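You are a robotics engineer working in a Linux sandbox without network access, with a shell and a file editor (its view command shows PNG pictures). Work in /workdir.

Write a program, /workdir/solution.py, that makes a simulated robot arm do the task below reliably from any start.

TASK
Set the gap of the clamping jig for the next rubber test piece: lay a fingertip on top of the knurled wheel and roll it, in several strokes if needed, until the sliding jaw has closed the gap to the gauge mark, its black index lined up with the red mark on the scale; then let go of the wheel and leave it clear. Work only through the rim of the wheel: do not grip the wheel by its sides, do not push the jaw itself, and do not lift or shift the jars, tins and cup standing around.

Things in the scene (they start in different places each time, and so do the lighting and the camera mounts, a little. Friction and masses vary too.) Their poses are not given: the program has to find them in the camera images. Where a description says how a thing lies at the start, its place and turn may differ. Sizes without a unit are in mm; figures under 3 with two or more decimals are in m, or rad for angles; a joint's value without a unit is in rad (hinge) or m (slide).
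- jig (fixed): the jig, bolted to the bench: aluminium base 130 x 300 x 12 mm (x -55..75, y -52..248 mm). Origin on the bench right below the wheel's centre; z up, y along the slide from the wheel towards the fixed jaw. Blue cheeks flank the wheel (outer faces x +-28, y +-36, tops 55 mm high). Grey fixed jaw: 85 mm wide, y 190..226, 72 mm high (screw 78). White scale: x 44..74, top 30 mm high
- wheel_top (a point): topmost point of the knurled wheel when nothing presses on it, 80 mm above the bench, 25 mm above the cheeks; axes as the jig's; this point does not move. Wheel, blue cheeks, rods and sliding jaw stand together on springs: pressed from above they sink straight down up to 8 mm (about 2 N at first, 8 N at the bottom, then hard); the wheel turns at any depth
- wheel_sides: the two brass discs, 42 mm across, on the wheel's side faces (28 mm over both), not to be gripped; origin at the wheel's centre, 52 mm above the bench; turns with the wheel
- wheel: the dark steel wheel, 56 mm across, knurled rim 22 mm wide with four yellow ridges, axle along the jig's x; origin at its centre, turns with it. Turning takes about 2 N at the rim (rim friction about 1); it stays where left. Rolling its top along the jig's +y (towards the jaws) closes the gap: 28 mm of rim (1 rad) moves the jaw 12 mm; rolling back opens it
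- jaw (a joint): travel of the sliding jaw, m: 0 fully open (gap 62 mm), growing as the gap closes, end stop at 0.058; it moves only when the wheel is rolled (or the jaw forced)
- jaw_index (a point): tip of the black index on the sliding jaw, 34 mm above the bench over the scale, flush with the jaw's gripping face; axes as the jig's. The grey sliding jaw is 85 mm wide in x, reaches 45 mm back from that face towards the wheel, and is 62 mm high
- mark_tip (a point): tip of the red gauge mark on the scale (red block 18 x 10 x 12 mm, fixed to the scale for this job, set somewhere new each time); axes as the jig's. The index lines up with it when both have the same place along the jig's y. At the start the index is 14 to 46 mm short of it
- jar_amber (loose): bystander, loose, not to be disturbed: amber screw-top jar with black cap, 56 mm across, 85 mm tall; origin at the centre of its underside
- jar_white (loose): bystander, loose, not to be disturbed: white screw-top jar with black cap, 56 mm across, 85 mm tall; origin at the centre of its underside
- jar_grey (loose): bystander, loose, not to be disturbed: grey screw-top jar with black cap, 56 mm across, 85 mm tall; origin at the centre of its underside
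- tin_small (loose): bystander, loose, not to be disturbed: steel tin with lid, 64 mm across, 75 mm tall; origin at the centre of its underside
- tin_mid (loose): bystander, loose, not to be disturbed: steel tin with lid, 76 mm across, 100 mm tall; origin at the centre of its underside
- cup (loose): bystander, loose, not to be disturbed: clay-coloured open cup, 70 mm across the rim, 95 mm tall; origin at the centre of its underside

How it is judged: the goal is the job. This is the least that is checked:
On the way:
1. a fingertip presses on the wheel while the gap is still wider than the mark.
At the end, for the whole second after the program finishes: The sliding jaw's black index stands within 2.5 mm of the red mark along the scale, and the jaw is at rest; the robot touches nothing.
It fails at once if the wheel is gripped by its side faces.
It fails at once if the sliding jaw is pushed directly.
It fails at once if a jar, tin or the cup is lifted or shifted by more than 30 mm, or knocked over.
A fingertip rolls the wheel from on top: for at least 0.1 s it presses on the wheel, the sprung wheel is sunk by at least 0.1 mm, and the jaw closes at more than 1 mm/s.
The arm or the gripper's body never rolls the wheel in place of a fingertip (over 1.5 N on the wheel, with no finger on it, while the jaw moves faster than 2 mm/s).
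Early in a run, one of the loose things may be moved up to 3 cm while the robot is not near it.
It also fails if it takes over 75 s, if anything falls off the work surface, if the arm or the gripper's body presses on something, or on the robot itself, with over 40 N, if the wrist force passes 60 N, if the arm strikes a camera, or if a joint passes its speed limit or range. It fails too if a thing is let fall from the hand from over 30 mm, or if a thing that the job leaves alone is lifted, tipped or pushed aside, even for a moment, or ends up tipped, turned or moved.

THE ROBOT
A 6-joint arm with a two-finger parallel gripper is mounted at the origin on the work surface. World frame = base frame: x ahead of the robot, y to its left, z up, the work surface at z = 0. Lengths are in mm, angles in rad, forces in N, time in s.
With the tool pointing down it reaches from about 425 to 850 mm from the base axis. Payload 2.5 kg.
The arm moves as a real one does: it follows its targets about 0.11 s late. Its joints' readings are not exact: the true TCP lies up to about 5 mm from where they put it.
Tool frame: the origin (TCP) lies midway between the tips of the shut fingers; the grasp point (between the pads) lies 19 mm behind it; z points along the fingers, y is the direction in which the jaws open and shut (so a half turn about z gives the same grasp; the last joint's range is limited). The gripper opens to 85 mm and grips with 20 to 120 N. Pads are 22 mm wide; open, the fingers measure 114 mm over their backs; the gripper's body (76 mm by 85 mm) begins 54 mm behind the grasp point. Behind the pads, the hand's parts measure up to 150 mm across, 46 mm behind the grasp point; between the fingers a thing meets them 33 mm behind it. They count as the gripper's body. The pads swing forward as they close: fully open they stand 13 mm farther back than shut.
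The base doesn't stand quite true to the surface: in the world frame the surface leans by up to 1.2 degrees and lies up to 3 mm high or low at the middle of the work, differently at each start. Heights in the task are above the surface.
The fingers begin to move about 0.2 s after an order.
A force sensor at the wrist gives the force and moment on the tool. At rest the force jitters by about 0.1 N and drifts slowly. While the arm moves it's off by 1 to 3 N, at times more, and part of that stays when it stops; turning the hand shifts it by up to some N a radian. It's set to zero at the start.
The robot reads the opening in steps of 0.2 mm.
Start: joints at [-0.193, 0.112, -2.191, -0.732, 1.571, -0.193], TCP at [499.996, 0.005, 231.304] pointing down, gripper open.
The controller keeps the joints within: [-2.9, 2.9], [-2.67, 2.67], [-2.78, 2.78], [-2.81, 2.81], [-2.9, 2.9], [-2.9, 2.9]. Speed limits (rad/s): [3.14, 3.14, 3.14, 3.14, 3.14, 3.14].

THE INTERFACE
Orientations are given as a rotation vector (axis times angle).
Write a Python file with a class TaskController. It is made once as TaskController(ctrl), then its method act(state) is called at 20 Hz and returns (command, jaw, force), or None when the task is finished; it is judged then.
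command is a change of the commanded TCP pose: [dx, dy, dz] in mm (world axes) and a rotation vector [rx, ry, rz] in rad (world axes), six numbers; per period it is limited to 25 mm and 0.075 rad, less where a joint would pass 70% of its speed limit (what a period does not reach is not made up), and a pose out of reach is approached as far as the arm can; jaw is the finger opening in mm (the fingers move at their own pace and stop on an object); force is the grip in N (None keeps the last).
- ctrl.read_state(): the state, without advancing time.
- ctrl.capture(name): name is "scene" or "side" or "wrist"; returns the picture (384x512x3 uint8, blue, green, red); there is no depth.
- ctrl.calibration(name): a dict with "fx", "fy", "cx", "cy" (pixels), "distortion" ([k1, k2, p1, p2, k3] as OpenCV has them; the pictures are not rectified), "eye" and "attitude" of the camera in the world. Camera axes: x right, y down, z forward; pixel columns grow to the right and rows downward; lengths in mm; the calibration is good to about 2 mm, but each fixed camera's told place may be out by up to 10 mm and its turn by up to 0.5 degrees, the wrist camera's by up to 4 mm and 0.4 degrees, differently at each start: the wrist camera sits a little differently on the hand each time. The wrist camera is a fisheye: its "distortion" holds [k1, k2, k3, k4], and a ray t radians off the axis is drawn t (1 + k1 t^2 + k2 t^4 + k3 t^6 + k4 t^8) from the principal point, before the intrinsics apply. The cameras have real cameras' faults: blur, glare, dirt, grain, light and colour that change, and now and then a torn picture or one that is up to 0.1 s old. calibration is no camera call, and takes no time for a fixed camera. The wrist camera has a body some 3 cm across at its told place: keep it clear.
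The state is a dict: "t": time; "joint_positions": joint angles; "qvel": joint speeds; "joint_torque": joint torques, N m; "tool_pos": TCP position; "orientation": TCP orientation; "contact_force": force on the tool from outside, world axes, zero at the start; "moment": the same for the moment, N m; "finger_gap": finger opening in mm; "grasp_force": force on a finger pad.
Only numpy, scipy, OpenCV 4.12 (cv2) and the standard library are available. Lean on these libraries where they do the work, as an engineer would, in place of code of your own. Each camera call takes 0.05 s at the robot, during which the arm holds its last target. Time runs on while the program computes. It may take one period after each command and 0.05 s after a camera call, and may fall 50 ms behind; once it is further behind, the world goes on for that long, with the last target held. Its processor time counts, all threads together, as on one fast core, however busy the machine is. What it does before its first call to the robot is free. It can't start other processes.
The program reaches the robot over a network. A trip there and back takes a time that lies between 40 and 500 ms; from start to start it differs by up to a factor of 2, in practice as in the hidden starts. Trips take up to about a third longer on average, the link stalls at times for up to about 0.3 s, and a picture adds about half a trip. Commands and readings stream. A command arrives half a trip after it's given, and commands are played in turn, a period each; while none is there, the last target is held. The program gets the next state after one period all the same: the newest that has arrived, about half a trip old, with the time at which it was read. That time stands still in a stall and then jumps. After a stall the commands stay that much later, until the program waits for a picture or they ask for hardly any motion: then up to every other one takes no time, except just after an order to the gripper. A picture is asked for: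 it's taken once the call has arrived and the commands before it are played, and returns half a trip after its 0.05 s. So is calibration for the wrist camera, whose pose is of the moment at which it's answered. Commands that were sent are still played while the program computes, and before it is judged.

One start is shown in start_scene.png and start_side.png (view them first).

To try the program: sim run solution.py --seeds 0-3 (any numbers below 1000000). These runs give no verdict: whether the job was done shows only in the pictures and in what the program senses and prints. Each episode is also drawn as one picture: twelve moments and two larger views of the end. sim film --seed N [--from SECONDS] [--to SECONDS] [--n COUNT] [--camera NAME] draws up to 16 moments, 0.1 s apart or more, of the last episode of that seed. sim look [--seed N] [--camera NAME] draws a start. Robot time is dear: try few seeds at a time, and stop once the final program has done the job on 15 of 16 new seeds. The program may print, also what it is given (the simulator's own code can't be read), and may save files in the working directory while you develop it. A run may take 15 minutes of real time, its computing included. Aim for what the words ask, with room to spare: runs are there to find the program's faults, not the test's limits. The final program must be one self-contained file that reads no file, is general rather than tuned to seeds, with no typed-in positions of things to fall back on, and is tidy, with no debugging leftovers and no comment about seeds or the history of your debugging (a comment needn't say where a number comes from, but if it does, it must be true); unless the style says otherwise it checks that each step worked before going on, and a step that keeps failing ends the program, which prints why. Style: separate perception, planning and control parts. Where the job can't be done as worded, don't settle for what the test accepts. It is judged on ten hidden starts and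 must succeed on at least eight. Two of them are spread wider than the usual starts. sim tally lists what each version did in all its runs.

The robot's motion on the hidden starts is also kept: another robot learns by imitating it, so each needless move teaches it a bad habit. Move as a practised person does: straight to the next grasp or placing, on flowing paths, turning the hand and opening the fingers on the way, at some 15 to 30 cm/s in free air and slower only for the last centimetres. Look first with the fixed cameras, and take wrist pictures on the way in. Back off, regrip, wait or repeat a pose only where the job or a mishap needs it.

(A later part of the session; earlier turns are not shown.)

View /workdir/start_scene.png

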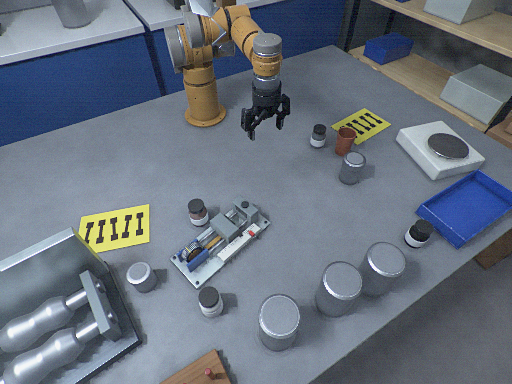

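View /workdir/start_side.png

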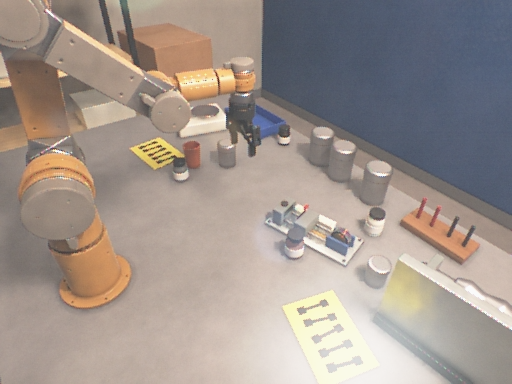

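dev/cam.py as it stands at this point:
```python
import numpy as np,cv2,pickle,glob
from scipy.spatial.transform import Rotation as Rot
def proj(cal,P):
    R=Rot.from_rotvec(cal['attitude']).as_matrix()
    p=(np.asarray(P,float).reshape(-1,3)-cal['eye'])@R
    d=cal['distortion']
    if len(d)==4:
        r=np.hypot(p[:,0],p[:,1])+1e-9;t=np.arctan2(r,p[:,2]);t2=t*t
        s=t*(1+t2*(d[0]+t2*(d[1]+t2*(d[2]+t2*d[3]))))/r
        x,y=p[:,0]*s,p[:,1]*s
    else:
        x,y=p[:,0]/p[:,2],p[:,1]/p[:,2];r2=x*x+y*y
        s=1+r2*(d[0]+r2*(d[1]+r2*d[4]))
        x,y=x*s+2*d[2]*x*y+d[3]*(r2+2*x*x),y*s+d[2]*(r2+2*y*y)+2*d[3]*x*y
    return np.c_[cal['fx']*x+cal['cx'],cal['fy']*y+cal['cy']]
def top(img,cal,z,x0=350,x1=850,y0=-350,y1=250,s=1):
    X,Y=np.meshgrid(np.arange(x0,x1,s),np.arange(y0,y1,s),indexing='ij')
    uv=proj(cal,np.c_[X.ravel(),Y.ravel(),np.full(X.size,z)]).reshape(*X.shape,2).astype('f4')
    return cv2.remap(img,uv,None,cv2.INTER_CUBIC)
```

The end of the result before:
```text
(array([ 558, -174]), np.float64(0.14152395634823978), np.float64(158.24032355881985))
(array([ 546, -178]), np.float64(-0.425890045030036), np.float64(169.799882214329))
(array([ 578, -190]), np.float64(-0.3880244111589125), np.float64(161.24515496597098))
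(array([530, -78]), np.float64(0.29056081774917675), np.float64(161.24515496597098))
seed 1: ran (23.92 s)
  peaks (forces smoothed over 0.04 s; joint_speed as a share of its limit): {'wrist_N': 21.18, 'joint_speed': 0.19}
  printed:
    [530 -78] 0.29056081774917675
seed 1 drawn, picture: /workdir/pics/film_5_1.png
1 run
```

```bash
cd /workdir/dev; python3 -c "
from cam import *
d,pics,log,w,yaw=pickle.load(open(glob.glob('../data/probe1*')[0],'rb'))
im=[p[0] for p in pics]
cv2.imwrite('/tmp/z.png',cv2.vconcat([cv2.hconcat(im[i:i+3]) for i in(0,3,6)]))
for i in range(len(im)):cv2.imwrite(f'/tmp/p{i}.png',cv2.resize(im[i],None,fx=3,fy=3,interpolation=cv2.INTER_CUBIC))
np.set_printoptions(precision=2,suppress=True,linewidth=200)
J=Rot.from_rotvec([0,0,yaw]).inv();o=np.r_[w,0]
for i,(st,p,r) in enumerate(log):
    if i%2==0 and i>100:print(i,round(st['t'],2),J.apply(p-o),J.apply(st['tool_pos']-o),J.apply(st['contact_force']),st['finger_gap'],(Rot.from_rotvec(st['orientation'])*Rot.from_rotvec(r).inv()).as_rotvec()*57.3)
"
```

View /tmp/z.png

```text
102 6.61 [-75.62  39.39 130.  ] [-72.67  65.88 129.98] [ 0.17  0.62 -0.57] 0.0 [0. 0. 0.]
104 6.69 [-76.84  28.48 130.  ] [-73.65  57.13 129.96] [-0.42 -0.04  0.69] 0.0 [ 0.    0.01 -0.01]
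106 6.81 [-77.94  18.5  130.  ] [-75.11  44.2  129.94] [ 0.47  0.82 -0.72] 0.0 [ 0.    0.01 -0.02]
108 6.9 [-78.88  10.09 130.  ] [-76.25  34.06 129.93] [ 0.43  0.18 -0.48] 0.0 [ 0.    0.01 -0.03]
110 7.0 [-79.57   3.87 130.  ] [-77.42  23.6  129.92] [0.26 0.04 0.01] 0.0 [ 0.    0.01 -0.03]
112 7.11 [-79.95   0.46 130.  ] [-78.53  13.68 129.91] [0.22 1.05 0.27] 0.0 [ 0.    0.01 -0.03]
114 7.21 [-80.   0. 130.] [-79.33   6.51 129.92] [-0.09  0.08 -0.26] 0.0 [-0.    0.01 -0.03]
116 7.29 [-80.   0. 130.] [-79.79   2.44 129.93] [ 0.11 -0.48 -0.08] 0.0 [-0.    0.01 -0.03]
118 7.41 [-80.   0. 130.] [-80.03   0.24 129.94] [ 0.16 -0.06  0.23] 0.0 [ 0.    0.01 -0.02]
120 7.51 [-79.59   0.   129.9 ] [-80.05   0.22 129.91] [0.11 0.33 0.19] 0.0 [0.01 0.01 0.01]
122 7.92 [-76.56  -0.   129.14] [-79.94   0.11 130.01] [0.18 0.28 0.17] 0.0 [-0.    0.    0.02]
124 8.03 [-71.03   0.   127.76] [-79.77  -0.   130.03] [0.11 0.69 0.25] 0.0 [-0.   -0.01  0.02]
126 8.12 [-63.55   0.   125.89] [-77.99  -0.62 129.55] [0.26 0.17 0.19] 0.0 [-0.01 -0.01 -0.03]
128 8.22 [-54.69   0.   123.67] [-73.32  -0.62 128.34] [-0.05  0.63 -0.19] 0.0 [-0.01 -0.01 -0.05]
130 8.32 [-44.99  -0.   121.25] [-67.07  -0.44 126.69] [-0.27  0.11  0.05] 0.0 [-0.    0.01 -0.03]
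132 8.42 [-35.01   0.   118.75] [-58.72  -0.22 124.5 ] [0.28 0.34 0.55] 0.0 [ 0.01  0.02 -0.01]
134 8.53 [-25.31   0.   116.33] [-48.53  -0.06 121.87] [ 0.01  0.44 -0.33] 0.0 [0.01 0.03 0.01]
136 8.62 [-16.45   0.   114.11] [-38.76   0.04 119.38] [ 1.3   0.93 -0.05] 0.0 [0.02 0.03 0.03]
138 8.72 [ -8.97   0.   112.24] [-30.31   0.13 117.21] [ 0.29  0.27 -0.35] 0.0 [0.01 0.04 0.01]
140 8.81 [ -3.44  -0.   110.86] [-22.64   0.07 115.38] [ 0.55 -0.19  0.08] 0.0 [0.01 0.03 0.01]
142 8.91 [ -0.41  -0.   110.1 ] [-14.2    0.07 113.26] [-0.34  0.11 -0.63] 0.0 [0.01 0.03 0.01]
144 9.03 [  0.   0. 110.] [ -6.4    0.12 111.28] [ 0.27 -0.29 -0.4 ] 0.0 [0.01 0.03 0.02]
146 9.12 [  0.   0. 110.] [ -2.32   0.12 110.29] [0.26 0.06 0.16] 0.0 [0.01 0.03 0.02]
148 9.21 [  0.   0. 110.] [ -0.47   0.1  109.89] [0.54 0.22 0.38] 0.0 [0.01 0.02 0.01]
150 9.32 [  0.     0.   109.58] [ -0.17   0.05 109.94] [0.25 0.47 0.22] 0.0 [ 0.    0.01 -0.  ]
152 9.7 [  0.     0.   106.76] [ -0.06  -0.03 110.02] [0.37 0.4  0.24] 0.0 [-0.    0.   -0.01]
154 9.8 [  0.    0.  102.5] [ -0.03  -0.03 109.9 ] [0.19 0.24 0.94] 0.0 [ 0.    0.01 -0.01]
156 9.89 [ 0.    0.   98.24] [ -0.24   0.11 108.05] [ 0.03  0.34 -0.21] 0.0 [ 0.03  0.09 -0.01]
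158 10.0 [ 0.    0.   95.42] [  0.57  -0.46 105.23] [0.75 0.31 0.16] 0.0 [-0.02 -0.06 -0.01]
160 10.1 [ 0.  0. 95.] [  0.29  -0.28 100.53] [0.91 0.07 0.06] 0.0 [-0.   -0.   -0.01]
162 10.2 [ 0.  0. 95.] [-0.12 -0.01 96.39] [0.75 0.3  0.17] 0.0 [ 0.02  0.07 -0.01]
164 10.3 [ 0.  0. 95.] [-0.22  0.06 94.67] [ 0.52  0.04 -0.27] 0.0 [ 0.03  0.08 -0.01]
166 10.4 [ 0.  0. 95.] [ 0.15 -0.01 95.  ] [0.56 0.21 0.24] 0.0 [-0.   -0.    0.01]
168 10.48 [ 0.  0. 95.] [ 0.09  0.03 94.91] [0.51 0.23 0.15] 0.0 [0.   0.01 0.01]
170 10.6 [ 0.  0. 95.] [ 0.01  0.09 94.86] [0.72 0.19 0.01] 0.0 [0.   0.02 0.01]
172 10.7 [ 0.   0.  94.8] [ 0.    0.1  94.86] [0.58 0.22 0.16] 0.0 [0.   0.02 0.01]
174 10.79 [ 0.   0.  94.4] [-0.02  0.12 94.84] [0.65 0.14 0.14] 0.0 [0.01 0.02 0.01]
176 10.88 [ 0.  0. 94.] [-0.03  0.12 94.83] [0.75 0.05 0.12] 0.0 [0.01 0.02 0.01]
178 10.99 [ 0.   0.  93.6] [ 0.21 -0.05 95.12] [0.67 0.1  0.25] 0.0 [-0.02 -0.05  0.01]
180 11.09 [ 0.   0.  93.2] [ 0.19 -0.03 94.68] [0.36 0.2  0.02] 0.0 [-0.02 -0.04  0.01]
182 11.19 [ 0.   0.  92.8] [ 0.18 -0.03 94.14] [0.5  0.3  0.17] 0.0 [-0.01 -0.03  0.01]
184 11.3 [ 0.   0.  92.4] [ 0.05  0.07 93.51] [ 0.31  0.17 -0.1 ] 0.0 [-0.   -0.01  0.01]
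186 11.4 [ 0.  0. 92.] [ 0.03  0.08 93.05] [0.59 0.05 0.  ] 0.0 [-0.   -0.    0.01]
188 11.5 [ 0.   0.  91.6] [ 0.03  0.07 92.64] [ 0.51 -0.02  0.06] 0.0 [-0.   -0.    0.01]
190 11.6 [ 0.   0.  91.2] [ 0.03  0.08 92.22] [0.44 0.21 0.04] 0.0 [-0.   -0.    0.01]
192 11.7 [ 0.   0.  90.8] [ 0.04  0.08 91.82] [ 0.3   0.03 -0.14] 0.0 [-0.   -0.    0.01]
194 11.79 [ 0.   0.  90.4] [ 0.04  0.07 91.45] [ 0.42  0.14 -0.13] 0.0 [-0.   -0.    0.01]
196 11.9 [ 0.  0. 90.] [ 0.04  0.07 91.01] [0.35 0.1  0.11] 0.0 [-0.   -0.    0.01]
198 11.99 [ 0.   0.  89.6] [ 0.04  0.08 90.65] [ 0.47 -0.25  0.02] 0.0 [-0.    0.    0.01]
200 12.1 [ 0.   0.  89.2] [ 0.04  0.07 90.22] [ 0.54  0.   -0.08] 0.0 [-0.   -0.    0.01]
202 12.2 [ 0.   0.  88.8] [ 0.03  0.07 89.81] [0.44 0.15 0.06] 0.0 [-0.    0.    0.01]
204 12.28 [ 0.   0.  88.4] [ 0.04  0.07 89.48] [0.36 0.12 0.15] 0.0 [-0.   -0.    0.01]
206 12.39 [ 0.  0. 88.] [ 0.03  0.08 89.05] [ 0.39 -0.06  0.17] 0.0 [-0.    0.    0.01]
208 12.5 [ 0.   0.  87.6] [ 0.04  0.07 88.62] [0.23 0.28 0.54] 0.0 [-0.   -0.    0.01]
210 12.6 [ 0.   0.  87.2] [ 0.04  0.07 88.22] [0.28 0.4  0.59] 0.0 [-0.   -0.    0.01]
212 12.69 [ 0.   0.  86.8] [ 0.04  0.07 87.85] [0.2  0.53 0.7 ] 0.0 [-0.   -0.    0.01]
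214 12.79 [ 0.   0.  86.4] [ 0.04  0.08 87.45] [0.06 0.42 0.47] 0.0 [-0.   -0.    0.01]
216 12.9 [ 0.  0. 86.] [ 0.04  0.08 87.01] [0.62 0.41 0.31] 0.0 [-0.    0.    0.01]
218 13.0 [ 0.   0.  85.6] [ 0.04  0.07 86.62] [0.3  0.03 0.4 ] 0.0 [-0.   -0.    0.01]
220 13.1 [ 0.   0.  85.2] [ 0.03  0.07 86.21] [0.33 0.35 0.3 ] 0.0 [-0.    0.    0.01]
222 13.18 [ 0.   0.  84.8] [ 0.03  0.07 85.88] [0.28 0.29 0.32] 0.0 [-0.   -0.    0.01]
224 13.3 [ 0.   0.  84.4] [ 0.03  0.08 85.41] [0.47 0.46 0.39] 0.0 [-0.    0.    0.01]
226 13.38 [ 0.  0. 84.] [ 0.04  0.07 85.08] [0.46 0.35 0.27] 0.0 [-0.   -0.    0.01]
228 13.48 [ 0.   0.  83.6] [ 0.03  0.08 84.68] [0.38 0.27 0.41] 0.0 [-0.    0.    0.01]
230 13.59 [ 0.   0.  83.2] [ 0.03  0.08 84.25] [0.46 0.1  0.25] 0.0 [-0.   -0.    0.01]
232 13.7 [ 0.   0.  82.8] [ 0.03  0.07 83.81] [ 0.45  0.28 -0.03] 0.0 [-0.   -0.    0.01]
234 13.8 [ 0.   0.  82.4] [ 0.03  0.08 83.41] [ 0.62  0.2  -0.07] 0.0 [-0.    0.    0.01]
236 13.9 [ 0.  0. 82.] [ 0.03  0.07 83.02] [ 0.51  0.49 -0.11] 0.0 [-0.   -0.    0.01]
238 13.99 [ 0.   0.  81.6] [ 0.02  0.05 82.65] [ 0.63  0.38 -0.05] 0.0 [-0. -0.  0.]
240 14.1 [ 0.   0.  81.2] [-0.02 -0.04 82.21] [0.37 0.53 0.09] 0.0 [-0.   -0.   -0.01]
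242 14.2 [ 0.   0.  80.8] [-0.02 -0.05 81.81] [0.62 0.39 0.22] 0.0 [-0.    0.   -0.01]
244 14.3 [ 0.   0.  80.4] [-0.02 -0.05 81.41] [0.4  0.37 0.07] 0.0 [-0.   -0.   -0.01]
246 14.4 [ 0.  0. 80.] [-0.02 -0.05 81.01] [0.23 0.41 0.14] 0.0 [-0.   -0.   -0.01]
248 14.48 [ 0.   0.  79.6] [-0.02 -0.05 80.68] [ 0.12  0.54 -0.18] 0.0 [-0.   -0.   -0.01]
250 14.59 [ 0.   0.  79.2] [-0.02 -0.05 80.25] [ 0.42  0.51 -0.08] 0.0 [-0.   -0.   -0.01]
252 14.69 [ 0.   0.  78.8] [-0.02 -0.05 79.85] [ 0.44  0.35 -0.01] 0.0 [-0.    0.   -0.01]
254 14.79 [ 0.   0.  78.4] [-0.02 -0.05 79.45] [0.49 0.2  0.09] 0.0 [-0.   -0.   -0.01]
256 14.9 [ 0.  0. 78.] [-0.02 -0.04 79.01] [0.41 0.48 0.05] 0.0 [-0.   -0.   -0.01]
258 15.0 [ 0.   0.  77.6] [-0.02 -0.04 78.62] [0.4  0.17 0.21] 0.0 [-0.   -0.   -0.01]
260 15.09 [ 0.   0.  77.2] [-0.03 -0.04 78.25] [0.27 0.09 0.26] 0.0 [-0.    0.   -0.01]
262 15.2 [ 0.   0.  76.8] [-0.03 -0.04 77.81] [ 0.26  0.04 -0.03] 0.0 [-0.    0.   -0.01]
264 15.3 [ 0.   0.  76.4] [-0.03 -0.04 77.41] [ 0.19  0.4  -0.16] 0.0 [-0.    0.   -0.01]
266 15.4 [ 0.  0. 76.] [-0.03 -0.04 77.01] [0.49 0.16 0.06] 0.0 [-0.    0.   -0.01]
268 15.5 [ 0.   0.  75.6] [-0.04 -0.04 76.61] [ 0.48  0.02 -0.01] 0.0 [-0.    0.   -0.01]
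270 15.53 [ 0.   0.  75.2] [-0.04 -0.03 76.47] [ 0.38  0.2  -0.04] 0.0 [-0.    0.   -0.01]
272 15.7 [ 0.   0.  74.8] [-0.02 -0.07 75.9 ] [-0.06  0.12  0.53] -0.0 [-0.   -0.01 -0.01]
274 15.79 [ 0.   0.  74.4] [ 0.04 -0.11 75.8 ] [-0.62  0.73  1.68] -0.0 [-0.01 -0.02 -0.01]
276 15.9 [ 0.  0. 74.] [ 0.05 -0.12 75.42] [-1.05  0.92  2.07] -0.0 [-0.02 -0.03 -0.01]
278 16.0 [ 0.   0.  73.6] [ 0.05 -0.12 75.  ] [-1.16  0.7   2.69] -0.0 [-0.02 -0.02 -0.01]
280 16.1 [ 0.   0.  73.2] [ 0.04 -0.12 74.58] [-1.28  0.68  3.09] -0.0 [-0.02 -0.02 -0.01]
282 16.2 [ 0.   0.  72.8] [ 0.03 -0.12 74.16] [-1.35  0.88  3.38] -0.0 [-0.02 -0.02 -0.01]
284 16.28 [ 0.   0.  72.4] [ 0.03 -0.12 73.82] [-1.12  0.97  3.47] -0.0 [-0.02 -0.02 -0.01]
286 16.4 [ 0.  0. 72.] [ 0.1  -0.19 73.52] [-2.43  1.52  6.14] -0.0 [-0.03 -0.04 -0.01]
288 16.5 [ 0.   0.  71.6] [ 0.19 -0.27 73.35] [-4.02  2.47  8.66] -0.0 [-0.05 -0.07 -0.01]
290 16.6 [ 0.   0.  71.4] [ 0.27 -0.34 73.19] [-5.6   3.55 11.23] -0.0 [-0.07 -0.1  -0.  ]
292 16.69 [ 0.   0.  71.4] [ 0.35 -0.41 73.05] [-7.18  4.41 13.84] -0.0 [-0.08 -0.13 -0.  ]
294 16.8 [ 0.   0.  71.4] [ 0.43 -0.49 72.89] [-9.21  5.57 16.67] -0.0 [-0.1  -0.16 -0.  ]
296 16.9 [ 0.    0.   71.52] [ 0.47 -0.52 72.82] [-9.98  6.14 17.86] -0.0 [-0.11 -0.18 -0.  ]
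298 17.28 [ 0.    0.   72.34] [ 0.47 -0.53 72.83] [-10.     6.2   17.87] -0.0 [-0.11 -0.18 -0.  ]
300 17.38 [ 0.    0.   73.66] [ 0.47 -0.53 72.83] [-10.07   6.3   17.79] -0.0 [-0.11 -0.18 -0.  ]
302 17.48 [ 0.    0.   75.14] [ 0.47 -0.52 72.83] [-9.99  6.19 17.63] -0.0 [-0.11 -0.18 -0.  ]
304 17.58 [ 0.    0.   76.46] [ 0.31 -0.37 73.2 ] [-6.16  4.03 11.14] -0.0 [-0.07 -0.12 -0.  ]
306 17.68 [ 0.    0.   77.28] [ 0.09 -0.16 73.68] [-2.02  1.53  4.1 ] -0.0 [-0.03 -0.04 -0.  ]
308 17.77 [ 0.   0.  77.4] [-0.03 -0.08 74.19] [-0.43  0.84  2.65] -0.0 [-0.01  0.   -0.01]
310 17.88 [ 0.   0.  77.4] [-0.02 -0.05 75.88] [0.55 0.26 1.74] -0.0 [ 0.01  0.01 -0.01]
312 17.98 [ 0.   0.  77.4] [-0.23  0.18 76.49] [ 0.18  0.47 -0.14] 0.0 [ 0.03  0.06 -0.01]
314 18.08 [-0.    0.13 77.4 ] [-0.08  0.07 77.06] [ 0.35  0.36 -0.11] 0.0 [ 0.02  0.02 -0.01]
316 18.48 [-0.    1.11 77.4 ] [-0.01  0.01 77.36] [0.17 0.15 0.12] 0.0 [ 0.01  0.   -0.01]
318 18.57 [-0.    2.78 77.4 ] [-0.01 -0.   77.39] [0.26 0.17 0.  ] 0.0 [ 0.01 -0.   -0.01]
320 18.68 [-0.    4.88 77.4 ] [-0.29  0.42 77.24] [ 0.41 -0.39  0.04] 0.0 [ 0.02  0.04 -0.02]
322 18.77 [ 0.    7.12 77.4 ] [-0.52  1.98 76.93] [ 0.26  0.31 -0.1 ] 0.0 [ 0.05  0.11 -0.02]
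324 18.88 [ 0.    9.22 77.4 ] [-0.46  3.94 76.94] [ 0.3  -0.05  0.25] 0.0 [ 0.05  0.1  -0.01]
326 18.98 [ 0.   10.89 77.4 ] [-0.21  6.07 77.19] [0.49 0.15 0.12] 0.0 [ 0.03  0.05 -0.  ]
328 19.07 [ 0.   11.87 77.4 ] [-0.12  8.28 77.26] [ 0.13 -0.22 -0.21] 0.0 [0.02 0.03 0.01]
330 19.18 [ 0.  12.  77.4] [-0.05 10.18 77.32] [-0.01 -0.03  0.16] 0.0 [0.02 0.02 0.01]
332 19.27 [ 0.  12.  77.4] [-0.01 11.51 77.35] [ 0.74 -0.03 -0.08] 0.0 [0.02 0.01 0.01]
334 19.37 [ 0.  12.  77.4] [ 0.   12.02 77.37] [ 0.7  -0.01 -0.15] 0.0 [0.01 0.01 0.01]
336 19.47 [ 0.   11.83 77.4 ] [ 0.02 12.02 77.4 ] [ 0.62 -0.12 -0.12] 0.0 [ 0.01 -0.    0.  ]
338 19.87 [ 0.   10.54 77.4 ] [ 0.04 12.01 77.43] [ 0.59 -0.05 -0.17] 0.0 [ 0.01 -0.01 -0.  ]
340 19.97 [ 0.    8.25 77.4 ] [ 0.04 12.01 77.43] [ 0.63  0.02 -0.14] 0.0 [ 0.01 -0.01 -0.  ]
342 20.07 [-0.    5.24 77.4 ] [ 0.02 11.98 77.43] [ 0.4   0.19 -0.06] 0.0 [ 0.01 -0.01 -0.01]
344 20.16 [ 0.    1.79 77.4 ] [ 0.24 10.3  77.92] [0.34 0.66 0.25] 0.0 [-0.02 -0.09  0.03]
346 20.27 [-0.   -1.79 77.4 ] [ 0.58  7.09 78.56] [ 0.84  0.54 -0.25] 0.0 [-0.04 -0.16  0.02]
348 20.37 [ 0.   -5.24 77.4 ] [ 0.4   3.7  78.28] [0.39 0.36 0.04] 0.0 [-0.03 -0.11  0.01]
350 20.47 [-0.   -8.25 77.4 ] [ 0.2   0.11 77.89] [ 0.62 -0.02 -0.43] 0.0 [-0.01 -0.06 -0.01]
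352 20.56 [ -0.   -10.54  77.4 ] [ 0.1  -3.17 77.67] [0.42 0.12 0.12] 0.0 [-0.   -0.04 -0.01]
354 20.67 [ -0.   -11.83  77.4 ] [-0.   -6.76 77.52] [0.21 0.06 0.24] 0.0 [-0.01 -0.02 -0.02]
356 20.77 [ -0.  -12.   77.4] [-0.03 -9.43 77.45] [0.09 0.09 0.08] 0.0 [-0.01 -0.01 -0.02]
358 20.87 [ -0.  -12.   77.4] [ -0.04 -11.24  77.42] [ 0.15 -0.07 -0.34] 0.0 [-0.01 -0.   -0.02]
360 20.96 [ -0.  -12.   77.4] [ -0.04 -11.91  77.41] [ 0.35  0.34 -0.17] 0.0 [-0.01 -0.   -0.01]
362 21.07 [ -0.   -11.76  77.79] [ -0.03 -11.94  77.39] [0.37 0.42 0.06] 0.0 [-0.  0.  0.]
364 21.48 [ -0.   -10.12  80.52] [ -0.01 -11.96  77.41] [0.44 0.42 0.04] 0.0 [-0.  0.  0.]
366 21.57 [-0.   -7.49 84.92] [ -0.06 -11.92  77.34] [0.77 0.   0.62] 0.0 [0.01 0.03 0.  ]
368 21.68 [ 0.   -4.51 89.88] [ -0.5  -11.45  78.13] [ 0.35  0.01 -0.46] 0.0 [0.04 0.12 0.  ]
370 21.75 [ 0.   -1.88 94.27] [ -0.31 -10.04  81.05] [ 0.45 -0.23 -0.13] 0.0 [ 0.02  0.08 -0.03]
372 21.88 [ 0.   -0.24 97.01] [-0.02 -6.29 87.58] [ 0.32 -0.26  0.2 ] 0.0 [-0.    0.   -0.01]
374 21.98 [ 0.   0.  97.4] [ 0.19 -3.31 92.68] [-0.11 -0.1  -0.44] 0.0 [-0.02 -0.05  0.01]
376 22.07 [ 0.   0.  97.4] [ 0.31 -1.1  96.39] [0.95 0.28 0.33] 0.0 [-0.03 -0.07  0.03]
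378 22.17 [ 0.   0.  97.4] [ 0.29 -0.24 97.71] [0.57 0.41 0.19] 0.0 [-0.03 -0.07  0.03]
380 22.27 [ 0.   0.  97.4] [-0.08 -0.   97.38] [ 0.52 -0.04 -0.01] 0.0 [-0.    0.01  0.01]
```

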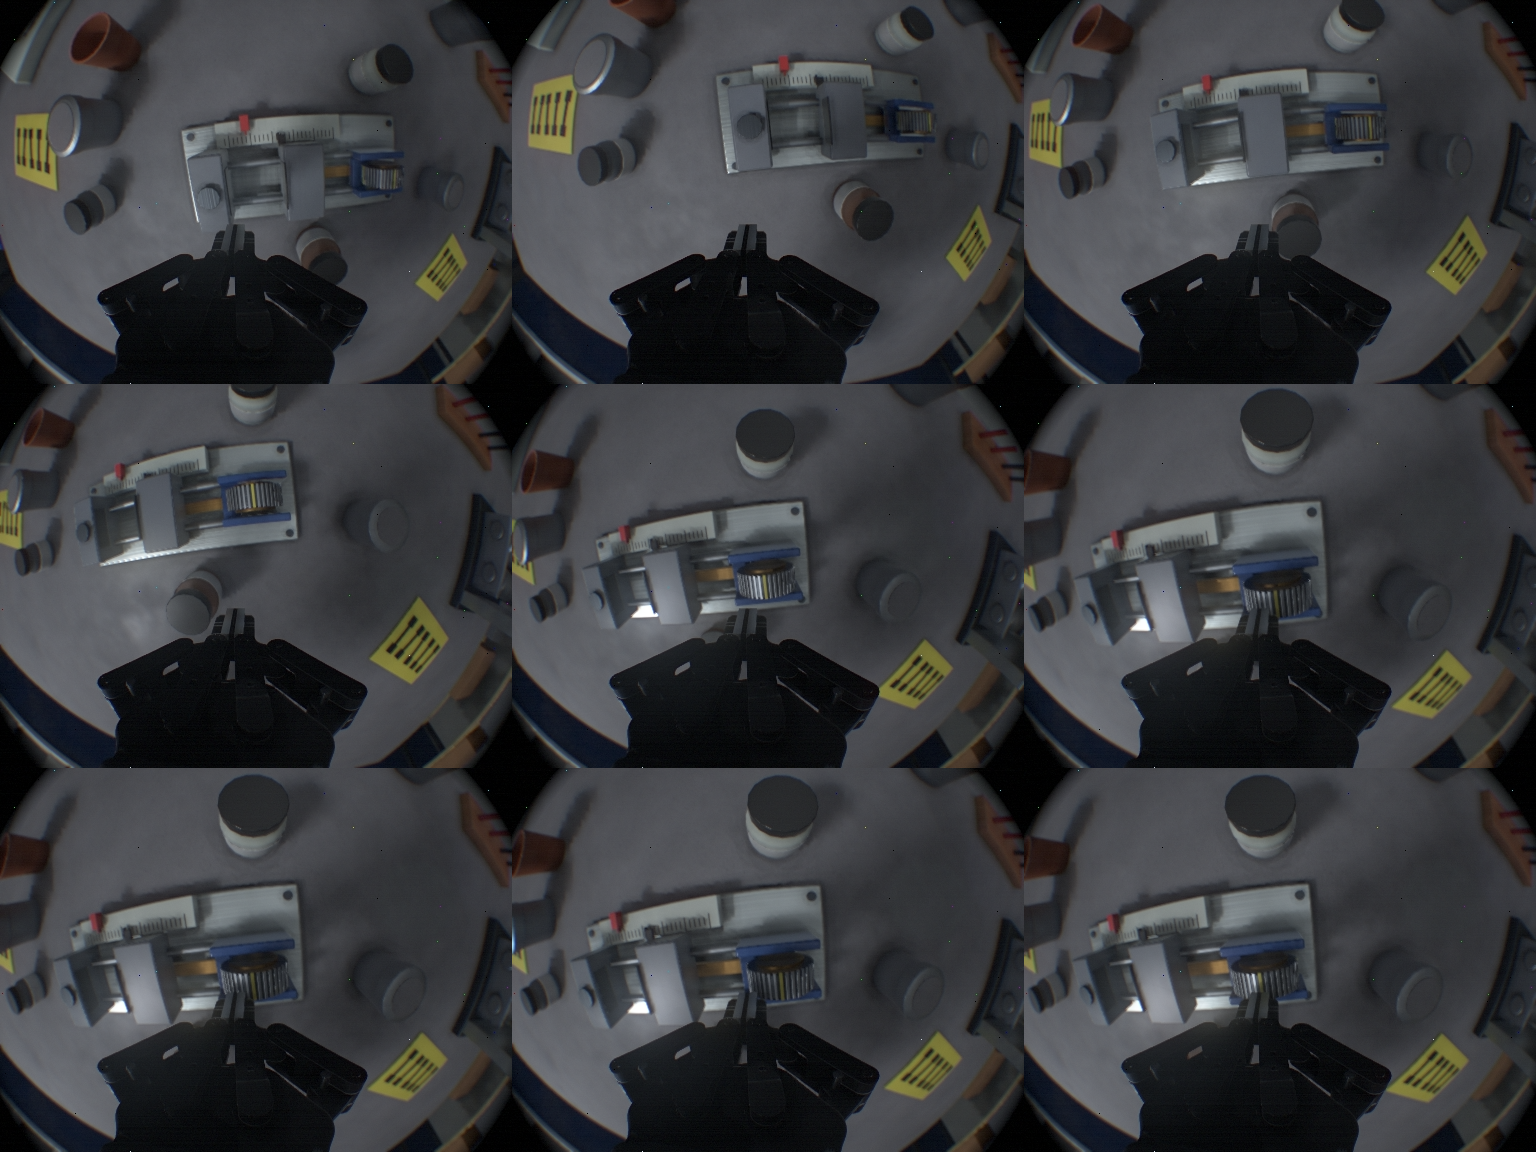

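```bash
cd /workdir/dev; python3 -c "
from cam import *
d,pics,log,w,yaw=pickle.load(open(glob.glob('../data/probe1*')[0],'rb'))
g=lambda a,s:cv2.resize(np.clip(a*1.9,0,255).astype('u1'),None,fx=s,fy=s,interpolation=cv2.INTER_CUBIC)
im=[g(p[0][150:270,180:330],6) for p in pics]
cv2.imwrite('/tmp/z.png',cv2.vconcat([cv2.hconcat(im[i:i+2]) for i in(5,7)]))
cv2.imwrite('/tmp/z2.png',cv2.vconcat([g(pics[0][0][100:235,165:435],6),g(pics[1][0][45:180,175:445],6),g(pics[4][0][110:245,50:320],6)]))
"
```

View /tmp/z.png

View /tmp/z2.png

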